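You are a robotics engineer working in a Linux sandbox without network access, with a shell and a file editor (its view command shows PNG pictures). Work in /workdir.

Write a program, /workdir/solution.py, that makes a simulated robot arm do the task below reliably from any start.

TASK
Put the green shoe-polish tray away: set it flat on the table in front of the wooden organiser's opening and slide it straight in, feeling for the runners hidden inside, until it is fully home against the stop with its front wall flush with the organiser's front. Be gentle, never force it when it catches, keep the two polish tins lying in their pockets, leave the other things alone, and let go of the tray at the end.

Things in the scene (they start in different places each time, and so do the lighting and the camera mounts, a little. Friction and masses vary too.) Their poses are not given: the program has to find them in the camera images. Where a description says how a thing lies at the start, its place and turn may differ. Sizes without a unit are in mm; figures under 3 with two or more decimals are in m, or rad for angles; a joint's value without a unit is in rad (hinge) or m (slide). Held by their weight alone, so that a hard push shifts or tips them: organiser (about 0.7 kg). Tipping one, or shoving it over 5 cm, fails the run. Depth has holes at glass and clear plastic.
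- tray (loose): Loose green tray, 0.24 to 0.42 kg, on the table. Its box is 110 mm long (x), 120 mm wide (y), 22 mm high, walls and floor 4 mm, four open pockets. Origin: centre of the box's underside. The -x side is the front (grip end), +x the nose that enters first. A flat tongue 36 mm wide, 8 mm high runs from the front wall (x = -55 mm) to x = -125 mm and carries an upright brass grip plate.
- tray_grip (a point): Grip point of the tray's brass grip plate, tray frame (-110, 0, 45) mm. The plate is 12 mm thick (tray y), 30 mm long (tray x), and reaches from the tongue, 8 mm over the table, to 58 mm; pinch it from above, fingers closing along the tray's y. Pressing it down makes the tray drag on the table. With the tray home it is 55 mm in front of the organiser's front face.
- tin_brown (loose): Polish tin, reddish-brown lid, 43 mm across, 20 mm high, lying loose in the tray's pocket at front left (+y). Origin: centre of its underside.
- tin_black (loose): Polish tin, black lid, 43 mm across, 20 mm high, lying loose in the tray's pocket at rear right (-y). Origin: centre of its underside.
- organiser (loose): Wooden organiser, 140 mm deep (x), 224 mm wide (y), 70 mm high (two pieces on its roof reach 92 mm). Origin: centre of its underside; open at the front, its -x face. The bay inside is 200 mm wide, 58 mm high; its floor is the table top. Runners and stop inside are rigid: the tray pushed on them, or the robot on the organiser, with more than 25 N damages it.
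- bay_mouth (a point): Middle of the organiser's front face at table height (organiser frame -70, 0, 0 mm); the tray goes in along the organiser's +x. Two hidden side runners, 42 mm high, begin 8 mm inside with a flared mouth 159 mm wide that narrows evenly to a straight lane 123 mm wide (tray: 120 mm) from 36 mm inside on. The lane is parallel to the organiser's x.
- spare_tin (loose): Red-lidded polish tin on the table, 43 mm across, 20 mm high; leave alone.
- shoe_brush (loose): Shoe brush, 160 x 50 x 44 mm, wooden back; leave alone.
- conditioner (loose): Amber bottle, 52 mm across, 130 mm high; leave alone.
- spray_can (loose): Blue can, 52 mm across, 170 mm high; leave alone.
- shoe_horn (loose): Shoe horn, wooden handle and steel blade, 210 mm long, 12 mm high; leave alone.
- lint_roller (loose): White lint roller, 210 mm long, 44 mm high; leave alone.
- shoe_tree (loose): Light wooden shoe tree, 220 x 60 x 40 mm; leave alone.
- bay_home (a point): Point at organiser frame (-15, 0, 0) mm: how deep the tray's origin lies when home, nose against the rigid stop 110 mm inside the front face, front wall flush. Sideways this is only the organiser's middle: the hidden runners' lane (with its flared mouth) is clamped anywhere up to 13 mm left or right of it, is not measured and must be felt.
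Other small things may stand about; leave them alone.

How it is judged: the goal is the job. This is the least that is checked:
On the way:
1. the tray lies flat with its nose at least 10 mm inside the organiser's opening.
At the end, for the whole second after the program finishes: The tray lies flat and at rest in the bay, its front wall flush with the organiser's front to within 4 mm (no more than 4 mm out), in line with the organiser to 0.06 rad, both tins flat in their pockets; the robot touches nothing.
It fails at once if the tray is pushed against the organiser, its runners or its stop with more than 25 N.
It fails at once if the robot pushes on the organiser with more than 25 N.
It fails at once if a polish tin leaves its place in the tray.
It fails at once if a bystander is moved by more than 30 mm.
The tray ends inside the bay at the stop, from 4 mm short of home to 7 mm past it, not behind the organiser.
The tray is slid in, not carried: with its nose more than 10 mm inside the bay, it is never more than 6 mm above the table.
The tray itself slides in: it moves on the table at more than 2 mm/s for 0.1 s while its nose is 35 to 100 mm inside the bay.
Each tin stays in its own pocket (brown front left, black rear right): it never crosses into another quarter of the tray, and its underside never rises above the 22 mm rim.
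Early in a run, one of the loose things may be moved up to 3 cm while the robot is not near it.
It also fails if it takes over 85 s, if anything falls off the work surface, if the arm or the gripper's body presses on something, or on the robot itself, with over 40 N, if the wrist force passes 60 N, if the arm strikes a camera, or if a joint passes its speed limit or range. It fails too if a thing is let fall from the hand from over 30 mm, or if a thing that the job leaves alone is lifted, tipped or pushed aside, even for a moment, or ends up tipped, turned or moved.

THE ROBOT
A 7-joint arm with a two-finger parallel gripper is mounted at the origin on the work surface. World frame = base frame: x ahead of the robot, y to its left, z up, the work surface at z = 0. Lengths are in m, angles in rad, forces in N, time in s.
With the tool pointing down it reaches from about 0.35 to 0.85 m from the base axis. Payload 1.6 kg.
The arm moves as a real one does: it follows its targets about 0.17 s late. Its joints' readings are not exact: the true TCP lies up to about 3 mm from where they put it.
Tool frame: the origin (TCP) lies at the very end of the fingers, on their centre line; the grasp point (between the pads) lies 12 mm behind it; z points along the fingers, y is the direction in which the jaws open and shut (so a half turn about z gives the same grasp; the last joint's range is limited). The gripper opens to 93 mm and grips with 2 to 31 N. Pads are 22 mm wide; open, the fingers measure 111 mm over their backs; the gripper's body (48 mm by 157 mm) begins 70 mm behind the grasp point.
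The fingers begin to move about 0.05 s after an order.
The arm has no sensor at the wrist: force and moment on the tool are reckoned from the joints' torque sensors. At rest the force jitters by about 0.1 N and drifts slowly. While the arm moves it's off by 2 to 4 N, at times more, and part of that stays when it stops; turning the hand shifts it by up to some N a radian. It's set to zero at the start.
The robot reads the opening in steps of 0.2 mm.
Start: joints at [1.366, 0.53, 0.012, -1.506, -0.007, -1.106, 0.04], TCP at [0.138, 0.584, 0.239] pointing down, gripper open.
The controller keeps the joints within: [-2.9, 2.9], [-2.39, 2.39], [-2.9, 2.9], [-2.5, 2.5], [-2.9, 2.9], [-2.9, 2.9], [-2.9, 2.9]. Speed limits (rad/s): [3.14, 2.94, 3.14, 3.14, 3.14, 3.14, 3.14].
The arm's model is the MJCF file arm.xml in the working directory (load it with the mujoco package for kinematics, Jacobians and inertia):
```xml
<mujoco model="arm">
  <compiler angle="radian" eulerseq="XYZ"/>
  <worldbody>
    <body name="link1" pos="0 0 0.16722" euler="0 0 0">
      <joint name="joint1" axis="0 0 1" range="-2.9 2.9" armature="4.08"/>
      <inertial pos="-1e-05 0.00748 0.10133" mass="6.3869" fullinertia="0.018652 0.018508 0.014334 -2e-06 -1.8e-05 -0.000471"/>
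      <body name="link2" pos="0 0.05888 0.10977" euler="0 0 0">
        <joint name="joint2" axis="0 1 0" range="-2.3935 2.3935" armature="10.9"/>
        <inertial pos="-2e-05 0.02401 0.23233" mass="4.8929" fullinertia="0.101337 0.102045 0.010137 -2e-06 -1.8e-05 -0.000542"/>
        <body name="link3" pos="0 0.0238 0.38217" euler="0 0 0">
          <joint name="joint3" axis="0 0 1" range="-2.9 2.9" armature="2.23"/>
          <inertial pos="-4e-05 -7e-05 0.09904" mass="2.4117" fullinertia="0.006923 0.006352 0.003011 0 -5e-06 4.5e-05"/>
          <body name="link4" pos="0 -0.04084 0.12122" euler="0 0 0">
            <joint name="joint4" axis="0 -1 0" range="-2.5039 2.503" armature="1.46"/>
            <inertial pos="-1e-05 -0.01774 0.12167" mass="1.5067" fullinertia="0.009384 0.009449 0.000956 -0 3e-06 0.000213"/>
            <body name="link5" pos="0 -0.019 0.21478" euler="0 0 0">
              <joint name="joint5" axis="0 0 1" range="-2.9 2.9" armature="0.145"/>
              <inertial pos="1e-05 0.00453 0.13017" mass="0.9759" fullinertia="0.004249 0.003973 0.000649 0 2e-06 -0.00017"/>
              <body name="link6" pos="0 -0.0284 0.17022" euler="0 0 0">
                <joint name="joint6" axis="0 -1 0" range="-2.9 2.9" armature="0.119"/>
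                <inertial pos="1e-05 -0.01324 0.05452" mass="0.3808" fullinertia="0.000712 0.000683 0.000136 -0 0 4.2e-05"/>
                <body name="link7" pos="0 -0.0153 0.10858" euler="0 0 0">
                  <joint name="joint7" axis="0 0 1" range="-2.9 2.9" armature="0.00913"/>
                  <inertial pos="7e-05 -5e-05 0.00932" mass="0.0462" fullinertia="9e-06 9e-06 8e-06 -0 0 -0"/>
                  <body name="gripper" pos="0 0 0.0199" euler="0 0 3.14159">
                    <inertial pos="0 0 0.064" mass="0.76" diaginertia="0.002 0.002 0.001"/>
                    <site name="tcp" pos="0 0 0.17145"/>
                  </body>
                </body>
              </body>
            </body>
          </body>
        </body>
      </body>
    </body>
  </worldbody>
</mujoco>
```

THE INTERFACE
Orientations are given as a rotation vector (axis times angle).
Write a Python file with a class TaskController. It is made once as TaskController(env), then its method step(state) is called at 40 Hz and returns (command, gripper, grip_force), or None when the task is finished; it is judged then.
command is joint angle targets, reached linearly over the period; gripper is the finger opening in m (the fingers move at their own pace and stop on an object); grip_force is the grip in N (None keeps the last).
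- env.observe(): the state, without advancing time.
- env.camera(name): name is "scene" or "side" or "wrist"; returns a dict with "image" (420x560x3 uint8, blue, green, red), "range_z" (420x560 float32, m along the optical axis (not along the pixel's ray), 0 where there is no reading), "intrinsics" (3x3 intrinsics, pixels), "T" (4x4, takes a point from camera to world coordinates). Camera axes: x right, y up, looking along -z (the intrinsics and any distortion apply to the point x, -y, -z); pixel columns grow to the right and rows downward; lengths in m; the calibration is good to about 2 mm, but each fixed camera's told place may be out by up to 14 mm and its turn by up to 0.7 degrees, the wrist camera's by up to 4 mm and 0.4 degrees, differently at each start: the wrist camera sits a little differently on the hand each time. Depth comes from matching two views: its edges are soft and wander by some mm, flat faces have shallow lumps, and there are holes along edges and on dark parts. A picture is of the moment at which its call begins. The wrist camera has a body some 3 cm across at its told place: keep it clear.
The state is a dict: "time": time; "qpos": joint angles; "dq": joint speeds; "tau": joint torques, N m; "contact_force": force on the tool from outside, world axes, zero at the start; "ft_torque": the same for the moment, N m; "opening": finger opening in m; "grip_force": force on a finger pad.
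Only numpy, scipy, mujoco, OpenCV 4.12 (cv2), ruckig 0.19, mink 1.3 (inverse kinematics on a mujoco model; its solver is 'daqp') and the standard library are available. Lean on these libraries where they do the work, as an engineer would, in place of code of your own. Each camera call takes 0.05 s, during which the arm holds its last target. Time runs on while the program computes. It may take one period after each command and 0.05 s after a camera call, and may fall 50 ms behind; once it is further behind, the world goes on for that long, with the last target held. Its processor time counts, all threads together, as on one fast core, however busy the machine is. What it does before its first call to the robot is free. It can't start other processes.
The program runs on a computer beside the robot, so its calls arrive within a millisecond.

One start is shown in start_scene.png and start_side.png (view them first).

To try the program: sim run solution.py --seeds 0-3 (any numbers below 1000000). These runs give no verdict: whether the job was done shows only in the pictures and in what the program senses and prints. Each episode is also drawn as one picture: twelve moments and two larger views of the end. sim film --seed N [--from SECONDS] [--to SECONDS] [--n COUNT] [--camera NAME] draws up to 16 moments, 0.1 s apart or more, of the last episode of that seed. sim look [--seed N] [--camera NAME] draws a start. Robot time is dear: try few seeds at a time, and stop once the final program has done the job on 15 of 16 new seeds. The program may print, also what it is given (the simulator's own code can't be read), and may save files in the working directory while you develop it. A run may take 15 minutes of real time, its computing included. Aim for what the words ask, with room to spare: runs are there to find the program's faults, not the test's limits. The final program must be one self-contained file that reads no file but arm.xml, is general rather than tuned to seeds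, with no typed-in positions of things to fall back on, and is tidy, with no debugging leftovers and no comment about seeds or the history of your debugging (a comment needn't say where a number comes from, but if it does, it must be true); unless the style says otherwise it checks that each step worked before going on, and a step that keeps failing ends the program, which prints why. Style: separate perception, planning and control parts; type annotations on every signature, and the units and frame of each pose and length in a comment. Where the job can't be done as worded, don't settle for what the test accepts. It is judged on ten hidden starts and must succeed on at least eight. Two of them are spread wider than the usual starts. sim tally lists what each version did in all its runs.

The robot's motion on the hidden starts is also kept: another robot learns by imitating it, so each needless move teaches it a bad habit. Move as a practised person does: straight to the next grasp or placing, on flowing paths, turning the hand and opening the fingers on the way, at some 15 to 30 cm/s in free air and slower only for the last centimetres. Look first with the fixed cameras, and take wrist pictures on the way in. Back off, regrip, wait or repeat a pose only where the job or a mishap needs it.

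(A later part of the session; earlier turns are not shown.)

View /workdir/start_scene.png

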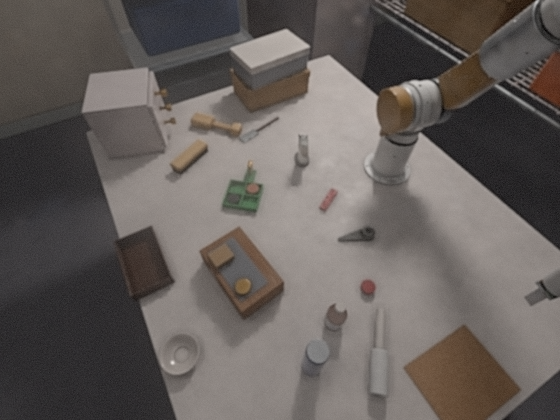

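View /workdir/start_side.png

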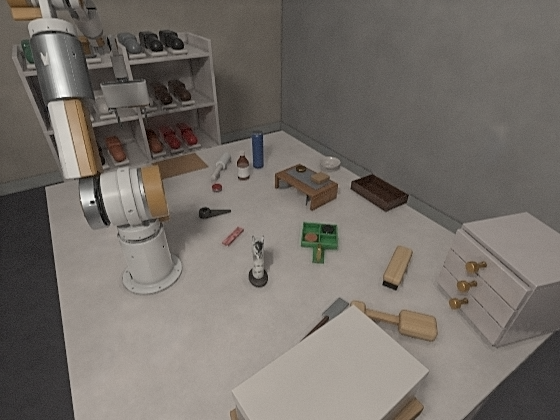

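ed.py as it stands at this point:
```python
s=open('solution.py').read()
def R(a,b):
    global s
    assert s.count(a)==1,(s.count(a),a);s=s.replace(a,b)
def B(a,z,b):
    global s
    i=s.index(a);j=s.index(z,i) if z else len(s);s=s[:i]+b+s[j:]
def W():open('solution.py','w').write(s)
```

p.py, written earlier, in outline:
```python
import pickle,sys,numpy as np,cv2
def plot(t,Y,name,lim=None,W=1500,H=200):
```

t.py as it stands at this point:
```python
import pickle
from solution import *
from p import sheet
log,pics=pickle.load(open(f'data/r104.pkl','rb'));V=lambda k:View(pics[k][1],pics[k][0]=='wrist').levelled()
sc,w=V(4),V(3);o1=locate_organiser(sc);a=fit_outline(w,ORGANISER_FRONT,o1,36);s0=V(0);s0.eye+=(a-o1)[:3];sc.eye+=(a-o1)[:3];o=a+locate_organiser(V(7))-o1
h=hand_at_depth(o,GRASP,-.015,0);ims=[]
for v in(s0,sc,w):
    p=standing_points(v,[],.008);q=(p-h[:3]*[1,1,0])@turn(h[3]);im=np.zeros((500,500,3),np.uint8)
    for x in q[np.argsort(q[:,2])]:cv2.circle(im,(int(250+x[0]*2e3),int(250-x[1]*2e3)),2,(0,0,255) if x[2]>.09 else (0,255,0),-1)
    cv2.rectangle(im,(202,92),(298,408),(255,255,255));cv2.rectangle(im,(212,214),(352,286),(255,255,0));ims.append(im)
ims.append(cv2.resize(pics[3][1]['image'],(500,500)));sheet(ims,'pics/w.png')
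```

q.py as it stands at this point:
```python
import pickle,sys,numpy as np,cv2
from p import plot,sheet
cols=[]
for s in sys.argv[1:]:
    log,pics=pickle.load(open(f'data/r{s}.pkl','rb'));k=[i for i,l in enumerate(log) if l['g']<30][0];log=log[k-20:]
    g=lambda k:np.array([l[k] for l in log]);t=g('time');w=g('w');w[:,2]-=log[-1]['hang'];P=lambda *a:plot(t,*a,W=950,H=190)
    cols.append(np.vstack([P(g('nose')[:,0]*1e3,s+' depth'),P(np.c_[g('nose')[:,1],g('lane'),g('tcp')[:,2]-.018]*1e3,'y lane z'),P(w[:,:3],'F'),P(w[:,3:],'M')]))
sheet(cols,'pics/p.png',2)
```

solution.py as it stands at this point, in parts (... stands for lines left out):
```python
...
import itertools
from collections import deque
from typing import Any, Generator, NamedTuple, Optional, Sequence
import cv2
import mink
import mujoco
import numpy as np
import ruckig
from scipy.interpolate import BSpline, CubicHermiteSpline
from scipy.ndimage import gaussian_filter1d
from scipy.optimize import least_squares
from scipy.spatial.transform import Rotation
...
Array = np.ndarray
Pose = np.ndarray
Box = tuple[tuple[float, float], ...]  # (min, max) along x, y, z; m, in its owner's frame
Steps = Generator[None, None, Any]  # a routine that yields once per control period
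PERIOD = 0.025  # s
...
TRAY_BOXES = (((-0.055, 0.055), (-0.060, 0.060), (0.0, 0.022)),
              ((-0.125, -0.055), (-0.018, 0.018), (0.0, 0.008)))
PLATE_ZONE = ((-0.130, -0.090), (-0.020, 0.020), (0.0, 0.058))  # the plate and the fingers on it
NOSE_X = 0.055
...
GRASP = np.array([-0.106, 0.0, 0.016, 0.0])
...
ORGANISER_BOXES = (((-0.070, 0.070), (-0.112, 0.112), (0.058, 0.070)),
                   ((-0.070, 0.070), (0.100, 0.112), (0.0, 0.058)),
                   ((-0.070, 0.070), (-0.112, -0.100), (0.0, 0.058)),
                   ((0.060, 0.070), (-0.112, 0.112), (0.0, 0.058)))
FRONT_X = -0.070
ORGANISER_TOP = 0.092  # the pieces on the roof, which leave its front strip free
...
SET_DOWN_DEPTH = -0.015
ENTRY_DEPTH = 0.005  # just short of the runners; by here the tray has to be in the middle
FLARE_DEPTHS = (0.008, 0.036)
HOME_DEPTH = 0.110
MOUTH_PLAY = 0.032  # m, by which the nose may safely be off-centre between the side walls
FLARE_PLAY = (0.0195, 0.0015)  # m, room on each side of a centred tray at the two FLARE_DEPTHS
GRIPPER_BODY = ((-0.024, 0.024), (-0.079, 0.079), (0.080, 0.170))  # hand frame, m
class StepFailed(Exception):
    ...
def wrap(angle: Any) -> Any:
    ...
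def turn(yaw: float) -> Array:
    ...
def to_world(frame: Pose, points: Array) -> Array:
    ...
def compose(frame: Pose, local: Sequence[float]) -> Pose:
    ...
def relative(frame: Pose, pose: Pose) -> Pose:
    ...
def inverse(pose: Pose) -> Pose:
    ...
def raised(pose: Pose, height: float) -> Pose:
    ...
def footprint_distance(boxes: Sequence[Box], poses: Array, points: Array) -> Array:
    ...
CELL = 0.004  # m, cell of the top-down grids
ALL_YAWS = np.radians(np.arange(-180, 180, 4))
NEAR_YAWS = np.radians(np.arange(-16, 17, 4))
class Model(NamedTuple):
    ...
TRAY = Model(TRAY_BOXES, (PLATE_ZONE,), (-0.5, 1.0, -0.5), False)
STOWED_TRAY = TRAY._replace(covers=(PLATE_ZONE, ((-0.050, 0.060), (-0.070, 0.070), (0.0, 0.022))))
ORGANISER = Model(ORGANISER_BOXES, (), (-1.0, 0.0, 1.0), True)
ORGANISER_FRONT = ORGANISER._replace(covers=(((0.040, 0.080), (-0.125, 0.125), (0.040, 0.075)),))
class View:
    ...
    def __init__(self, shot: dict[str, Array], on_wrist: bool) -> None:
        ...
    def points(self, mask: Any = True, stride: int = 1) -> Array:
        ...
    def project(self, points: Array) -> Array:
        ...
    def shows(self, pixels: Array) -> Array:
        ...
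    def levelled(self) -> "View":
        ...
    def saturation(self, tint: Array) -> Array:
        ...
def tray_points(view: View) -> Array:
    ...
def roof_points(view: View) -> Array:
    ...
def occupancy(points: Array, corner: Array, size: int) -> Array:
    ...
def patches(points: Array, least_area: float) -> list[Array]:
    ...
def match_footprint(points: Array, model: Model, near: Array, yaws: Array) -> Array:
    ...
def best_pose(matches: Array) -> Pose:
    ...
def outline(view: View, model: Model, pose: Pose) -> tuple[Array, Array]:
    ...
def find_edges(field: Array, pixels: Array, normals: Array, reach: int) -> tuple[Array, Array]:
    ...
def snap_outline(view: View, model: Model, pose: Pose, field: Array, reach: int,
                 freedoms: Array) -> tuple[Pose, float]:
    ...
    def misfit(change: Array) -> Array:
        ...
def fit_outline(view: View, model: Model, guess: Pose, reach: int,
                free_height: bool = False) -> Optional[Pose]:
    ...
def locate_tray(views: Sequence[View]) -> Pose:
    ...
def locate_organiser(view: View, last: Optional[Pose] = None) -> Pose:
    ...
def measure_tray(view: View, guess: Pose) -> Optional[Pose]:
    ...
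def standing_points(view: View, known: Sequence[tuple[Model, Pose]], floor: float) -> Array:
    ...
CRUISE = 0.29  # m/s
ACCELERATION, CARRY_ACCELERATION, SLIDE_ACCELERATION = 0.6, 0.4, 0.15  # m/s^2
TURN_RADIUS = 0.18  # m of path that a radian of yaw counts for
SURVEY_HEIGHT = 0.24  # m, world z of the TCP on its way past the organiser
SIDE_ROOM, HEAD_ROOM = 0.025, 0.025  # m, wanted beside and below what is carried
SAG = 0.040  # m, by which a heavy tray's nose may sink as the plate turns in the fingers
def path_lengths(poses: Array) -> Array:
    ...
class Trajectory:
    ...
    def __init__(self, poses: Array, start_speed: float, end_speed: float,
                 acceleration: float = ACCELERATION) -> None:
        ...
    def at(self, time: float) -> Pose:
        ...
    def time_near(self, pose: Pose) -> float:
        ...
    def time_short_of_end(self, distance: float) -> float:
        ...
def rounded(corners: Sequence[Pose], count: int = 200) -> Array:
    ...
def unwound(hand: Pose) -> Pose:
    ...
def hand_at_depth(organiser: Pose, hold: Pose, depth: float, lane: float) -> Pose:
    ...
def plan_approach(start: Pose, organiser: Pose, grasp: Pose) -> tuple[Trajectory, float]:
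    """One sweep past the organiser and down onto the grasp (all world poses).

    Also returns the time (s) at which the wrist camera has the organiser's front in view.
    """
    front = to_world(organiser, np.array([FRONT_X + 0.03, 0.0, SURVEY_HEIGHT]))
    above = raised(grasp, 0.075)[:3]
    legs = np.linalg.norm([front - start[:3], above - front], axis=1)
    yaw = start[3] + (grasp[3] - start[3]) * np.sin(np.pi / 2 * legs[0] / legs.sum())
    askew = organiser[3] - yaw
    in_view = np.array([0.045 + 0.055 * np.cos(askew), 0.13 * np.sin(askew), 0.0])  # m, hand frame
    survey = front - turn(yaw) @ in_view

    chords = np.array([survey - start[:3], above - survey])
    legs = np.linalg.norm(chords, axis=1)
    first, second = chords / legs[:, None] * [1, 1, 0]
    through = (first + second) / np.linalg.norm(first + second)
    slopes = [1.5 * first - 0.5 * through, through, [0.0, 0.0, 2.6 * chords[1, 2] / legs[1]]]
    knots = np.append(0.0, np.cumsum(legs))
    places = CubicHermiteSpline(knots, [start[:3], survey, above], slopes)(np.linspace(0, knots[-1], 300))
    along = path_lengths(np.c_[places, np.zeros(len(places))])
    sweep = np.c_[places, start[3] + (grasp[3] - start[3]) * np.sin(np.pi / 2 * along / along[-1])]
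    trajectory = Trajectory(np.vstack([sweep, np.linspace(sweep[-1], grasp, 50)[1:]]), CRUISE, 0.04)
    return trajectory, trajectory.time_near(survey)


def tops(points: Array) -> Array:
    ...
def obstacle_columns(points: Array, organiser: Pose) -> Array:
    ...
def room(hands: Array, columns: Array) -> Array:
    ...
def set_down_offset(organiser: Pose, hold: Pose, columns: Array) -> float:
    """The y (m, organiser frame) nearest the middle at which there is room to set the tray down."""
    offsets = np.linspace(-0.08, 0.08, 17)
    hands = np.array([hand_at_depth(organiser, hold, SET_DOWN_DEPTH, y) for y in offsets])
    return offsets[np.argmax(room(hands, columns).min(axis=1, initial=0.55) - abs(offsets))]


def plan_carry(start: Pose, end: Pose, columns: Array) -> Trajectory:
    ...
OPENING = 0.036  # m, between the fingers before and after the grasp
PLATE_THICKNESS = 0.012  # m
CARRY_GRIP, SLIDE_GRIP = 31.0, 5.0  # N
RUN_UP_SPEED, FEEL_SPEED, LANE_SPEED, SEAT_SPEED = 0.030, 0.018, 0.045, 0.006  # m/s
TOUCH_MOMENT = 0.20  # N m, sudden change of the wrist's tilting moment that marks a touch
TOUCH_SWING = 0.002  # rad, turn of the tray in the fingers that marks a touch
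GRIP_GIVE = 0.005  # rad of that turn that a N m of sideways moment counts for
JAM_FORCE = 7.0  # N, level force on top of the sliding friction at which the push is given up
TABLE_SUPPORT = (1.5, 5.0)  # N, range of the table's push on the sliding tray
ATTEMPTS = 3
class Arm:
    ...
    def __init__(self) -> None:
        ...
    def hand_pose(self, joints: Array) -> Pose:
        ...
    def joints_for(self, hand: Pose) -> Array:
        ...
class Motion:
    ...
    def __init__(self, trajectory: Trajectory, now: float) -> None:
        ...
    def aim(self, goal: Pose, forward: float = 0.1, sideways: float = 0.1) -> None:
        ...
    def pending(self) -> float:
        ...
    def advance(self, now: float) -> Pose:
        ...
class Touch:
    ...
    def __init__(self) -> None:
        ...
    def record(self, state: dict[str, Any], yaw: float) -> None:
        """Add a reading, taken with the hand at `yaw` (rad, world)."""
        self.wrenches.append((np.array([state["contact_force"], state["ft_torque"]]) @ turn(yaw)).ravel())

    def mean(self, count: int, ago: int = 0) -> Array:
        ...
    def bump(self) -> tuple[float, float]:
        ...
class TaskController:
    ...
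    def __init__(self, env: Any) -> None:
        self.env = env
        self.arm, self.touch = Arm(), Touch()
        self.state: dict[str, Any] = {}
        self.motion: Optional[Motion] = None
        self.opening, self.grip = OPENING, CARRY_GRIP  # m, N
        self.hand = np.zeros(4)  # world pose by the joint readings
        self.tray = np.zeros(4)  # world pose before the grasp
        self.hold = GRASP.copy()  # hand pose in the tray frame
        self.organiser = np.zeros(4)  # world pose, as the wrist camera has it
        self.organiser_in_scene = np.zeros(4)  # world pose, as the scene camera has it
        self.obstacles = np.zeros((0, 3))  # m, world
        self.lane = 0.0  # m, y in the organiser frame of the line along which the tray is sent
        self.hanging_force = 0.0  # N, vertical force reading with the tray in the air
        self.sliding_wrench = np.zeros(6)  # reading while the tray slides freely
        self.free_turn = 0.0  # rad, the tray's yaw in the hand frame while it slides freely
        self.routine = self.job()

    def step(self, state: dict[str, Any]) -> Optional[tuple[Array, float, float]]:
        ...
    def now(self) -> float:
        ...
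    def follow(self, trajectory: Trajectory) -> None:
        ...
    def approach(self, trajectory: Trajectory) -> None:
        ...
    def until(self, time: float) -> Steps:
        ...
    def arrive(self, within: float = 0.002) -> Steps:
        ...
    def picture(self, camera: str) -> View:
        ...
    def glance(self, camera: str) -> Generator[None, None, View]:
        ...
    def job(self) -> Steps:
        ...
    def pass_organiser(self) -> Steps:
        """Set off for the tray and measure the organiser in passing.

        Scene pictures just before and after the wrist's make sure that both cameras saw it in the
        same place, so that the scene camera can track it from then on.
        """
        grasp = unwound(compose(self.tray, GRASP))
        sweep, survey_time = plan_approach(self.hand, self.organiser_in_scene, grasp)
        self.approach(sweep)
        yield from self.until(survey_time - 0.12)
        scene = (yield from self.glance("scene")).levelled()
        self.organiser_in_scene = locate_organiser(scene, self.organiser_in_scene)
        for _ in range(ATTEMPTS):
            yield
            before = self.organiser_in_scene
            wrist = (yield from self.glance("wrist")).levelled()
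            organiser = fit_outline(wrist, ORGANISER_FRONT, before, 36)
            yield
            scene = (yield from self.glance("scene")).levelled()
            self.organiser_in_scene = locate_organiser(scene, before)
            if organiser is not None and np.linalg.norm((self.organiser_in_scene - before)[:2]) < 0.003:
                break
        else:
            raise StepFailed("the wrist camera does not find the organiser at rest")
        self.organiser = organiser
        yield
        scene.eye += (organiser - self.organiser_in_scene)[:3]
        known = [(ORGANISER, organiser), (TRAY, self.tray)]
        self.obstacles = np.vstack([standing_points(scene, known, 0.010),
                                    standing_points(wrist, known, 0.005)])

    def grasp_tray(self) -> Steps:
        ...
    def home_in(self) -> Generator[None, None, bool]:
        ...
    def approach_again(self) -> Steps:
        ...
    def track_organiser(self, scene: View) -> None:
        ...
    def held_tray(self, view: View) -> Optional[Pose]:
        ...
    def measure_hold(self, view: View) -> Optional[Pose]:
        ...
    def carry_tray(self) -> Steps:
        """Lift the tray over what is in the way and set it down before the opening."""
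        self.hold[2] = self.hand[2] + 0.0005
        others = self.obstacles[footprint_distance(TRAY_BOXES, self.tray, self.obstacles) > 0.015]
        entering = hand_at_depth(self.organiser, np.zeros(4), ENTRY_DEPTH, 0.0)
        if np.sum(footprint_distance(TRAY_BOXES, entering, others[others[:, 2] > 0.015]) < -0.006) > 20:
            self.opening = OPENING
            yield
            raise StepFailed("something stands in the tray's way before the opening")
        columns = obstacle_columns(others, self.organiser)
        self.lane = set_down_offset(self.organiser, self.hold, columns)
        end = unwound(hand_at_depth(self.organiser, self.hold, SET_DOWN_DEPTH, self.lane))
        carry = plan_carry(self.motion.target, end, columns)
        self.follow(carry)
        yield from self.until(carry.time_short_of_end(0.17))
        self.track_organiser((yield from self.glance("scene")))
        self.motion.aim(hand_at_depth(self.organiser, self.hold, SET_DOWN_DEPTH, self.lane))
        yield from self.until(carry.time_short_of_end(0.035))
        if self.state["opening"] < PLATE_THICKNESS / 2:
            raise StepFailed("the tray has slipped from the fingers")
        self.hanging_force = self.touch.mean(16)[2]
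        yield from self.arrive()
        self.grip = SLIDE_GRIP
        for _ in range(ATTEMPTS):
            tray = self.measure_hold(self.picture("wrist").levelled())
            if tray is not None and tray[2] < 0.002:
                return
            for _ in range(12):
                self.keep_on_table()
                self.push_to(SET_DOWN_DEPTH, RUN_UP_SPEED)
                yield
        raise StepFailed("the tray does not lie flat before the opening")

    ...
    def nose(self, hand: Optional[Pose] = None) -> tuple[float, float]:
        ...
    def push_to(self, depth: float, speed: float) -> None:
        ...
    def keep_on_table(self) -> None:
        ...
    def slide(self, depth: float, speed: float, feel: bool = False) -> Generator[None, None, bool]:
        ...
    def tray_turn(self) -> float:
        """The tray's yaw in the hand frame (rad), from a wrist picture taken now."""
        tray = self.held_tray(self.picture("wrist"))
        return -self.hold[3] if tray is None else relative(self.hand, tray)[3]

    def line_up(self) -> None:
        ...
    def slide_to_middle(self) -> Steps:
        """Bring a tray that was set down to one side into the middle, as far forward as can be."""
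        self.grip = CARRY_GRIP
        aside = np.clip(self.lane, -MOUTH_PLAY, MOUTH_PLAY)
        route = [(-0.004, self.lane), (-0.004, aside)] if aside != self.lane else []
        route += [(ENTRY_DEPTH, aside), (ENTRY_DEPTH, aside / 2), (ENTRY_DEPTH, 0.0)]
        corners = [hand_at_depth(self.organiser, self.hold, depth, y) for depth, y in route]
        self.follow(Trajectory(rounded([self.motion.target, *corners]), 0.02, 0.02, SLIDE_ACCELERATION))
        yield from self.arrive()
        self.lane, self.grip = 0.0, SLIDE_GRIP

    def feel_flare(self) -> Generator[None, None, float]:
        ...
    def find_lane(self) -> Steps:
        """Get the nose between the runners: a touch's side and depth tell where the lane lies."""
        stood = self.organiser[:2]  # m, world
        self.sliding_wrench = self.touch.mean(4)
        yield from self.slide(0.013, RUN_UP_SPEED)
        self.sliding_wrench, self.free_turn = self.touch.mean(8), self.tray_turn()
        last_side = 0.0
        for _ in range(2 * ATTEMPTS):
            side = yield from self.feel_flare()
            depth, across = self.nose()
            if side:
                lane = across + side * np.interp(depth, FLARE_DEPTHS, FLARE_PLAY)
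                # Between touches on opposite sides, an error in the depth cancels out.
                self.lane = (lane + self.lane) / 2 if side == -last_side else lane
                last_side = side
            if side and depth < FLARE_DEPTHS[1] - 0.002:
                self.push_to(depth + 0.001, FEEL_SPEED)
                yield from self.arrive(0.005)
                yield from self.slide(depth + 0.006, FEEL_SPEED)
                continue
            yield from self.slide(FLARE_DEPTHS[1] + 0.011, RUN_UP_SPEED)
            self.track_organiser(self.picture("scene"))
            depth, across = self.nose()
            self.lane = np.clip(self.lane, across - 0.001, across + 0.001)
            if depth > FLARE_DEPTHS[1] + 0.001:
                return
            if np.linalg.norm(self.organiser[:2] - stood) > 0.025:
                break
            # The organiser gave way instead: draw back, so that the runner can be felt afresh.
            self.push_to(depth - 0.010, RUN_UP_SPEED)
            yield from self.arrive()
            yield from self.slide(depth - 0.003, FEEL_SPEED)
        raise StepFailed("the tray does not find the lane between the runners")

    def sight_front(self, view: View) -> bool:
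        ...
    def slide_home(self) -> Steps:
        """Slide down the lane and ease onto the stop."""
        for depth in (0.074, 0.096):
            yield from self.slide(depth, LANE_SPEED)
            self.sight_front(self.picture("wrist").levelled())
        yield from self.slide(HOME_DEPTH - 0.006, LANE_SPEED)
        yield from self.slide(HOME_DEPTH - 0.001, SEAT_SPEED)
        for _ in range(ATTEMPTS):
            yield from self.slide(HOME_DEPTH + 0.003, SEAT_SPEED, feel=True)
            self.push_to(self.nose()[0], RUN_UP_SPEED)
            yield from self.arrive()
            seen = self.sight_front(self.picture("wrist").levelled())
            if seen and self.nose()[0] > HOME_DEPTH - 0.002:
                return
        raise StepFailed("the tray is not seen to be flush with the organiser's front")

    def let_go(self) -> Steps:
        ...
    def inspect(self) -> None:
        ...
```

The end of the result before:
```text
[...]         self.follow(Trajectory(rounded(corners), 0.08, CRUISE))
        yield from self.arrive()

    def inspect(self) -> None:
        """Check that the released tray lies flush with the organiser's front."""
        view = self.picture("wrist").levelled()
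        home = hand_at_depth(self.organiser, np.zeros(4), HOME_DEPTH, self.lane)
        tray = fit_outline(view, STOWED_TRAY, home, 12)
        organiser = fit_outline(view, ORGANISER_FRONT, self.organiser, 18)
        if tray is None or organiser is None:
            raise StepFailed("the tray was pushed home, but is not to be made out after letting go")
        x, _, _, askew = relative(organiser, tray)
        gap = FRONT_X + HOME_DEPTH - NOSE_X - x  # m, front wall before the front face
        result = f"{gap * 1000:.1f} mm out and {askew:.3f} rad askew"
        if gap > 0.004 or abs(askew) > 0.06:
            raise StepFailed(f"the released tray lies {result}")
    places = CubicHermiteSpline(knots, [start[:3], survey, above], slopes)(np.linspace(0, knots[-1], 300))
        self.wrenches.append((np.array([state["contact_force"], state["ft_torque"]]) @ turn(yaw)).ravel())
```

```bash
cd /workdir; python - <<'E'
from ed import *
R("np.linspace(-0.08, 0.08, 17)","0.01 * np.arange(-8, 9)")
R("return -self.hold[3] if tray is None","return self.free_turn if tray is None")
R("        self.sliding_wrench = self.touch.mean(4)\n","        self.sliding_wrench, self.free_turn = self.touch.mean(4), -self.hold[3]\n")
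R('''        for _ in range(ATTEMPTS):
            yield from self.slide(HOME_DEPTH + 0.003''','''        for tolerance in (0.0013, 0.002, 0.003):  # m; a gap that outlasts a push is mostly misreading
            yield from self.slide(HOME_DEPTH + 0.003''')
R("> HOME_DEPTH - 0.002:","> HOME_DEPTH - tolerance:")
R('''    places = CubicHermiteSpline(knots, [start[:3], survey, above], slopes)(np.linspace(0, knots[-1], 300))
''','''    curve = CubicHermiteSpline(knots, [start[:3], survey, above], slopes)
    places = curve(np.linspace(0, knots[-1], 300))
''')
R('''        self.wrenches.append((np.array([state["contact_force"], state["ft_torque"]]) @ turn(yaw)).ravel())
''','''        wrench = np.array([state["contact_force"], state["ft_torque"]]) @ turn(yaw)
        self.wrenches.append(wrench.ravel())
''')
R("# world pose, as the wrist camera has it","# world pose, the best estimate")
R("self.hand[2] + 0.0005\n","self.hand[2] + 0.0005  # m; a little high, so as not to press the tray down\n")
R("if aside != self.lane else []\n","if aside != self.lane else []  # depth, y in m\n")
W()
E
sim run solution.py --seeds 2000-2015 | sed 's/(forces smoothed.*limit)//' | grep -v printed:
```

```text
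seed 2000: ran (19.01 s, 0.11 s of it while the program computed)
  peaks : {'wrist_N': 4.49, 'joint_speed': 0.46}
    The tray is home: 0.4 mm out and -0.008 rad askew.
seed 2001: ran (15.72 s, 0.1 s of it while the program computed)
  peaks : {'wrist_N': 6.18, 'joint_speed': 0.24}
    The tray is home: -0.1 mm out and -0.001 rad askew.
seed 2002: ran (19.2 s, 0.15 s of it while the program computed)
  peaks : {'wrist_N': 7.21, 'joint_speed': 0.43}
    The tray is home: -1.0 mm out and -0.003 rad askew.
seed 2003: ran (17.28 s, 0.08 s of it while the program computed)
  peaks : {'wrist_N': 5.56, 'joint_speed': 0.22}
    The tray is home: -1.2 mm out and -0.002 rad askew.
seed 2004: ran (17.1 s, 0.1 s of it while the program computed)
  peaks : {'wrist_N': 4.8, 'joint_speed': 0.39}
    The tray is home: 0.2 mm out and -0.010 rad askew.
seed 2005: ran (17.31 s, 0.11 s of it while the program computed)
  peaks : {'wrist_N': 6.11, 'joint_speed': 0.54}
    The tray is home: -0.3 mm out and -0.000 rad askew.
seed 2006: ran (16.52 s, 0.07 s of it while the program computed)
  peaks : {'wrist_N': 6.3, 'joint_speed': 0.23}
    The tray is home: 0.5 mm out and 0.016 rad askew.
seed 2007: ran (17.24 s, 0.17 s of it while the program computed)
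  peaks : {'wrist_N': 5.02, 'joint_speed': 0.54}
    The tray is home: -0.4 mm out and -0.003 rad askew.
seed 2008: ran (18.96 s, 0.11 s of it while the program computed)
  peaks : {'wrist_N': 3.91, 'joint_speed': 0.38}
    The tray is home: -0.1 mm out and 0.002 rad askew.
seed 2009: ran (16.35 s, 0.2 s of it while the program computed)
  peaks : {'wrist_N': 7.62, 'joint_speed': 0.29}
    The tray is home: -0.3 mm out and -0.008 rad askew.
seed 2010: ran (17.6 s, 0.1 s of it while the program computed)
  peaks : {'wrist_N': 4.83, 'joint_speed': 0.51}
    The tray is home: -0.8 mm out and 0.000 rad askew.
seed 2011: ran (18.37 s, 0.12 s of it while the program computed)
  peaks : {'wrist_N': 5.52, 'joint_speed': 0.37}
    The tray is home: 0.3 mm out and 0.002 rad askew.
seed 2012: ran (16.82 s, 0.07 s of it while the program computed)
  peaks : {'wrist_N': 6.31, 'joint_speed': 0.24}
    The tray is home: 0.7 mm out and 0.005 rad askew.
seed 2013: ran (19.23 s, 0.11 s of it while the program computed)
  peaks : {'wrist_N': 6.69, 'joint_speed': 0.38}
    The tray is home: -0.1 mm out and -0.002 rad askew.
seed 2014: ran (17.43 s, 0.11 s of it while the program computed)
  peaks : {'wrist_N': 5.21, 'joint_speed': 0.59}
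    The tray is home: -0.8 mm out and 0.003 rad askew.
seed 2015: ran (17.92 s, 0.12 s of it while the program computed)
  peaks : {'wrist_N': 6.1, 'joint_speed': 0.54}
    The tray is home: 0.0 mm out and 0.001 rad askew.
seed 2000 drawn, picture: /workdir/pics/film_106_2000.png
seed 2001 drawn, picture: /workdir/pics/film_106_2001.png
seed 2002 drawn, picture: /workdir/pics/film_106_2002.png
seed 2003 drawn, picture: /workdir/pics/film_106_2003.png
seed 2004 drawn, picture: /workdir/pics/film_106_2004.png
seed 2005 drawn, picture: /workdir/pics/film_106_2005.png
seed 2006 drawn, picture: /workdir/pics/film_106_2006.png
seed 2007 drawn, picture: /workdir/pics/film_106_2007.png
seed 2008 drawn, picture: /workdir/pics/film_106_2008.png
seed 2009 drawn, picture: /workdir/pics/film_106_2009.png
seed 2010 drawn, picture: /workdir/pics/film_106_2010.png
seed 2011 drawn, picture: /workdir/pics/film_106_2011.png
seed 2012 drawn, picture: /workdir/pics/film_106_2012.png
seed 2013 drawn, picture: /workdir/pics/film_106_2013.png
seed 2014 drawn, picture: /workdir/pics/film_106_2014.png
seed 2015 drawn, picture: /workdir/pics/film_106_2015.png
16 run
```

```bash
cd /workdir; for s in $(seq 2000 2015); do f=$(sim film --seed $s --from 7.5 --to 12 --n 4 --camera wrist | awk '{print $2}'); cp $f pics/wr_$s.png; done
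cat > t.py <<'E'
import cv2,numpy as np
from p import sheet
ims=[];W=[]
def hp(i):
    g=np.log(cv2.GaussianBlur(i.astype(np.float32),(0,0),.7)+15);return g-cv2.GaussianBlur(g,(0,0),2.2)
for s in range(2000,2016):
    f=cv2.imread(f'pics/film_106_{s}.png');a,b=f[:225,:300],f[450:675,900:]
    d=abs(hp(a)-hp(b)).max(2);im=b.copy();im[d>.08]=(0,0,255);ims.append(cv2.putText(cv2.resize(im[10:,30:250],None,fx=2.2,fy=2.2),str(s),(5,30),0,.7,(0,255,255),2))
    w=cv2.imread(f'pics/wr_{s}.png');W.append(cv2.resize(w,None,fx=960/w.shape[1],fy=960/w.shape[1]))
print(w.shape);sheet(ims,'pics/w.png');sheet(W,'pics/p.png',2 if w.shape[1]>3*w.shape[0] else 4)
E
python t.py; sim tally | tail -20
```

View /workdir/pics/w.png

View /workdir/pics/p.png

```text
(900, 1200, 3)
version 1, cap.py: 52 runs, on seeds 0-11,100-139; peak wrist force 0 N, highest fall 0 mm, largest shift of a thing to be left alone 0 mm
version 2, exp.py: 2 runs, on seeds 1-2; peak wrist force 33 N, highest fall 0 mm, largest shift of a thing to be left alone 0 mm
version 3, exp.py: 2 runs, on seeds 1-2; peak wrist force 7 N, highest fall 1 mm, largest shift of a thing to be left alone 0 mm
version 4, dev.py: 4 runs, on seeds 0-3; peak wrist force 8 N, highest fall 0 mm, largest shift of a thing to be left alone 0 mm
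version 5, dev.py: 4 runs, on seeds 0,3-5; peak wrist force 7 N, highest fall 1 mm, largest shift of a thing to be left alone 0 mm
version 6, dev.py: 7 runs, on seeds 4,6-11; peak wrist force 7 N, highest fall 0 mm, largest shift of a thing to be left alone 0 mm
version 7, dev.py: 2 runs, on seeds 5-6; peak wrist force 6 N, highest fall 0 mm, largest shift of a thing to be left alone 0 mm
version 8, dev.py: 7 runs, on seeds 100-101,104,110,117,121,138; peak wrist force 7 N, highest fall 4 mm, largest shift of a thing to be left alone 13 mm
version 9, dev.py: 6 runs, on seeds 100-101,104,110,117,138; peak wrist force 9 N, highest fall 6 mm, largest shift of a thing to be left alone 8 mm
version 10, dev.py: 4 runs, on seeds 100,104,110,138; peak wrist force 6 N, highest fall 4 mm, largest shift of a thing to be left alone 0 mm
version 11, solution.py as it stands: 16 runs, on seeds 2000-2015; peak wrist force 8 N, highest fall 2 mm, largest shift of a thing to be left alone 0 mm
```

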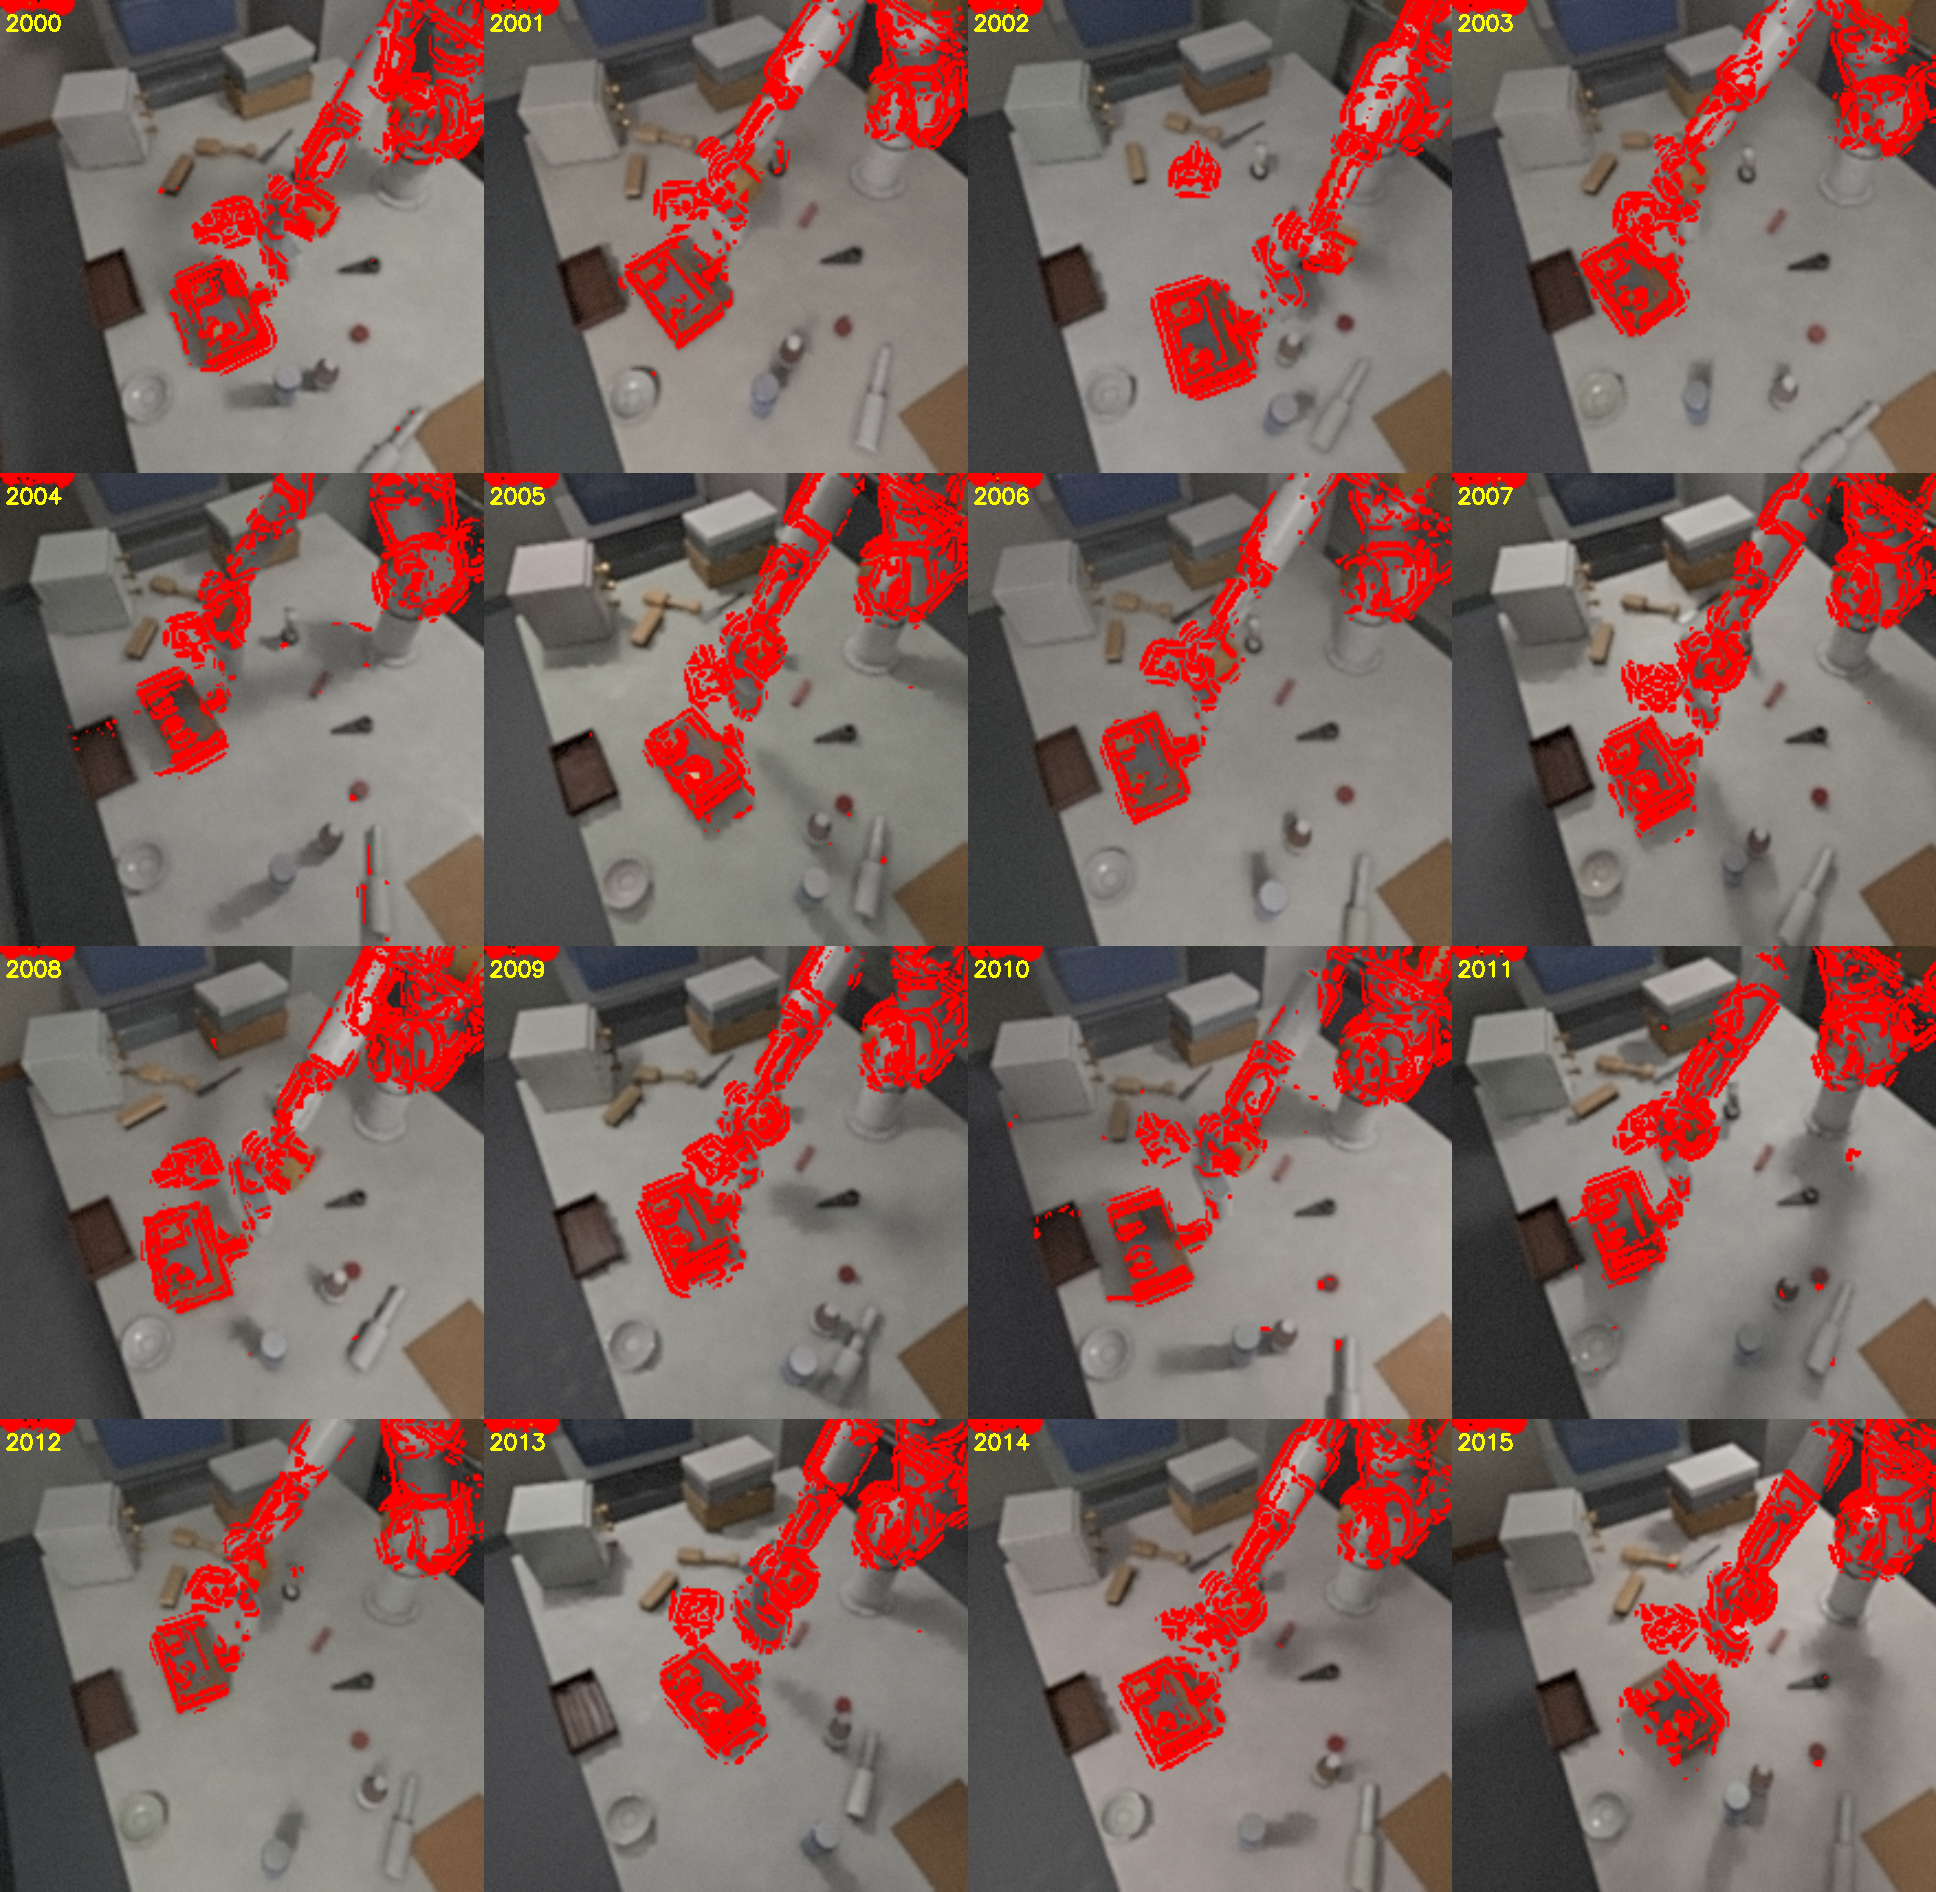

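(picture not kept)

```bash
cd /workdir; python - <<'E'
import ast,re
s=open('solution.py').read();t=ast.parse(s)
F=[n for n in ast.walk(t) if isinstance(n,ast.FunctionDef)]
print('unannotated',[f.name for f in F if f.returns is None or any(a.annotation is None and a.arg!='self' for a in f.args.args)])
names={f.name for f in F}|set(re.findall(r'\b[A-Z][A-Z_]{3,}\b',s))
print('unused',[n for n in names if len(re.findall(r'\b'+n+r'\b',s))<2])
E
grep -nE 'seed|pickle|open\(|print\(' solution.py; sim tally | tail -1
```

```text
unannotated []
unused ['MORPH_CLOSE', 'TM_CCORR', 'INTER_LINEAR', 'MORPH_GRADIENT', 'CC_STAT_AREA', 'BORDER_REPLICATE']
216:def match_footprint(points: Array, model: Model, near: Array, yaws: Array) -> Array:
321:        matches = [match_footprint(points, TRAY, centre, ALL_YAWS) for centre in patches(points, 0.004)]
343:    matches = [match_footprint(points, ORGANISER, at, yaws) for at, yaws in searches]
355:    rough = best_pose(match_footprint(tray_points(view), TRAY, guess[:2], guess[3] + NEAR_YAWS))
672:            print(f"Stopped: {failure}.")
1033:        print(f"The tray is home: {result}.")
version 11, solution.py as it stands: 16 runs, on seeds 2000-2015; peak wrist force 8 N, highest fall 2 mm, largest shift of a thing to be left alone 0 mm
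```

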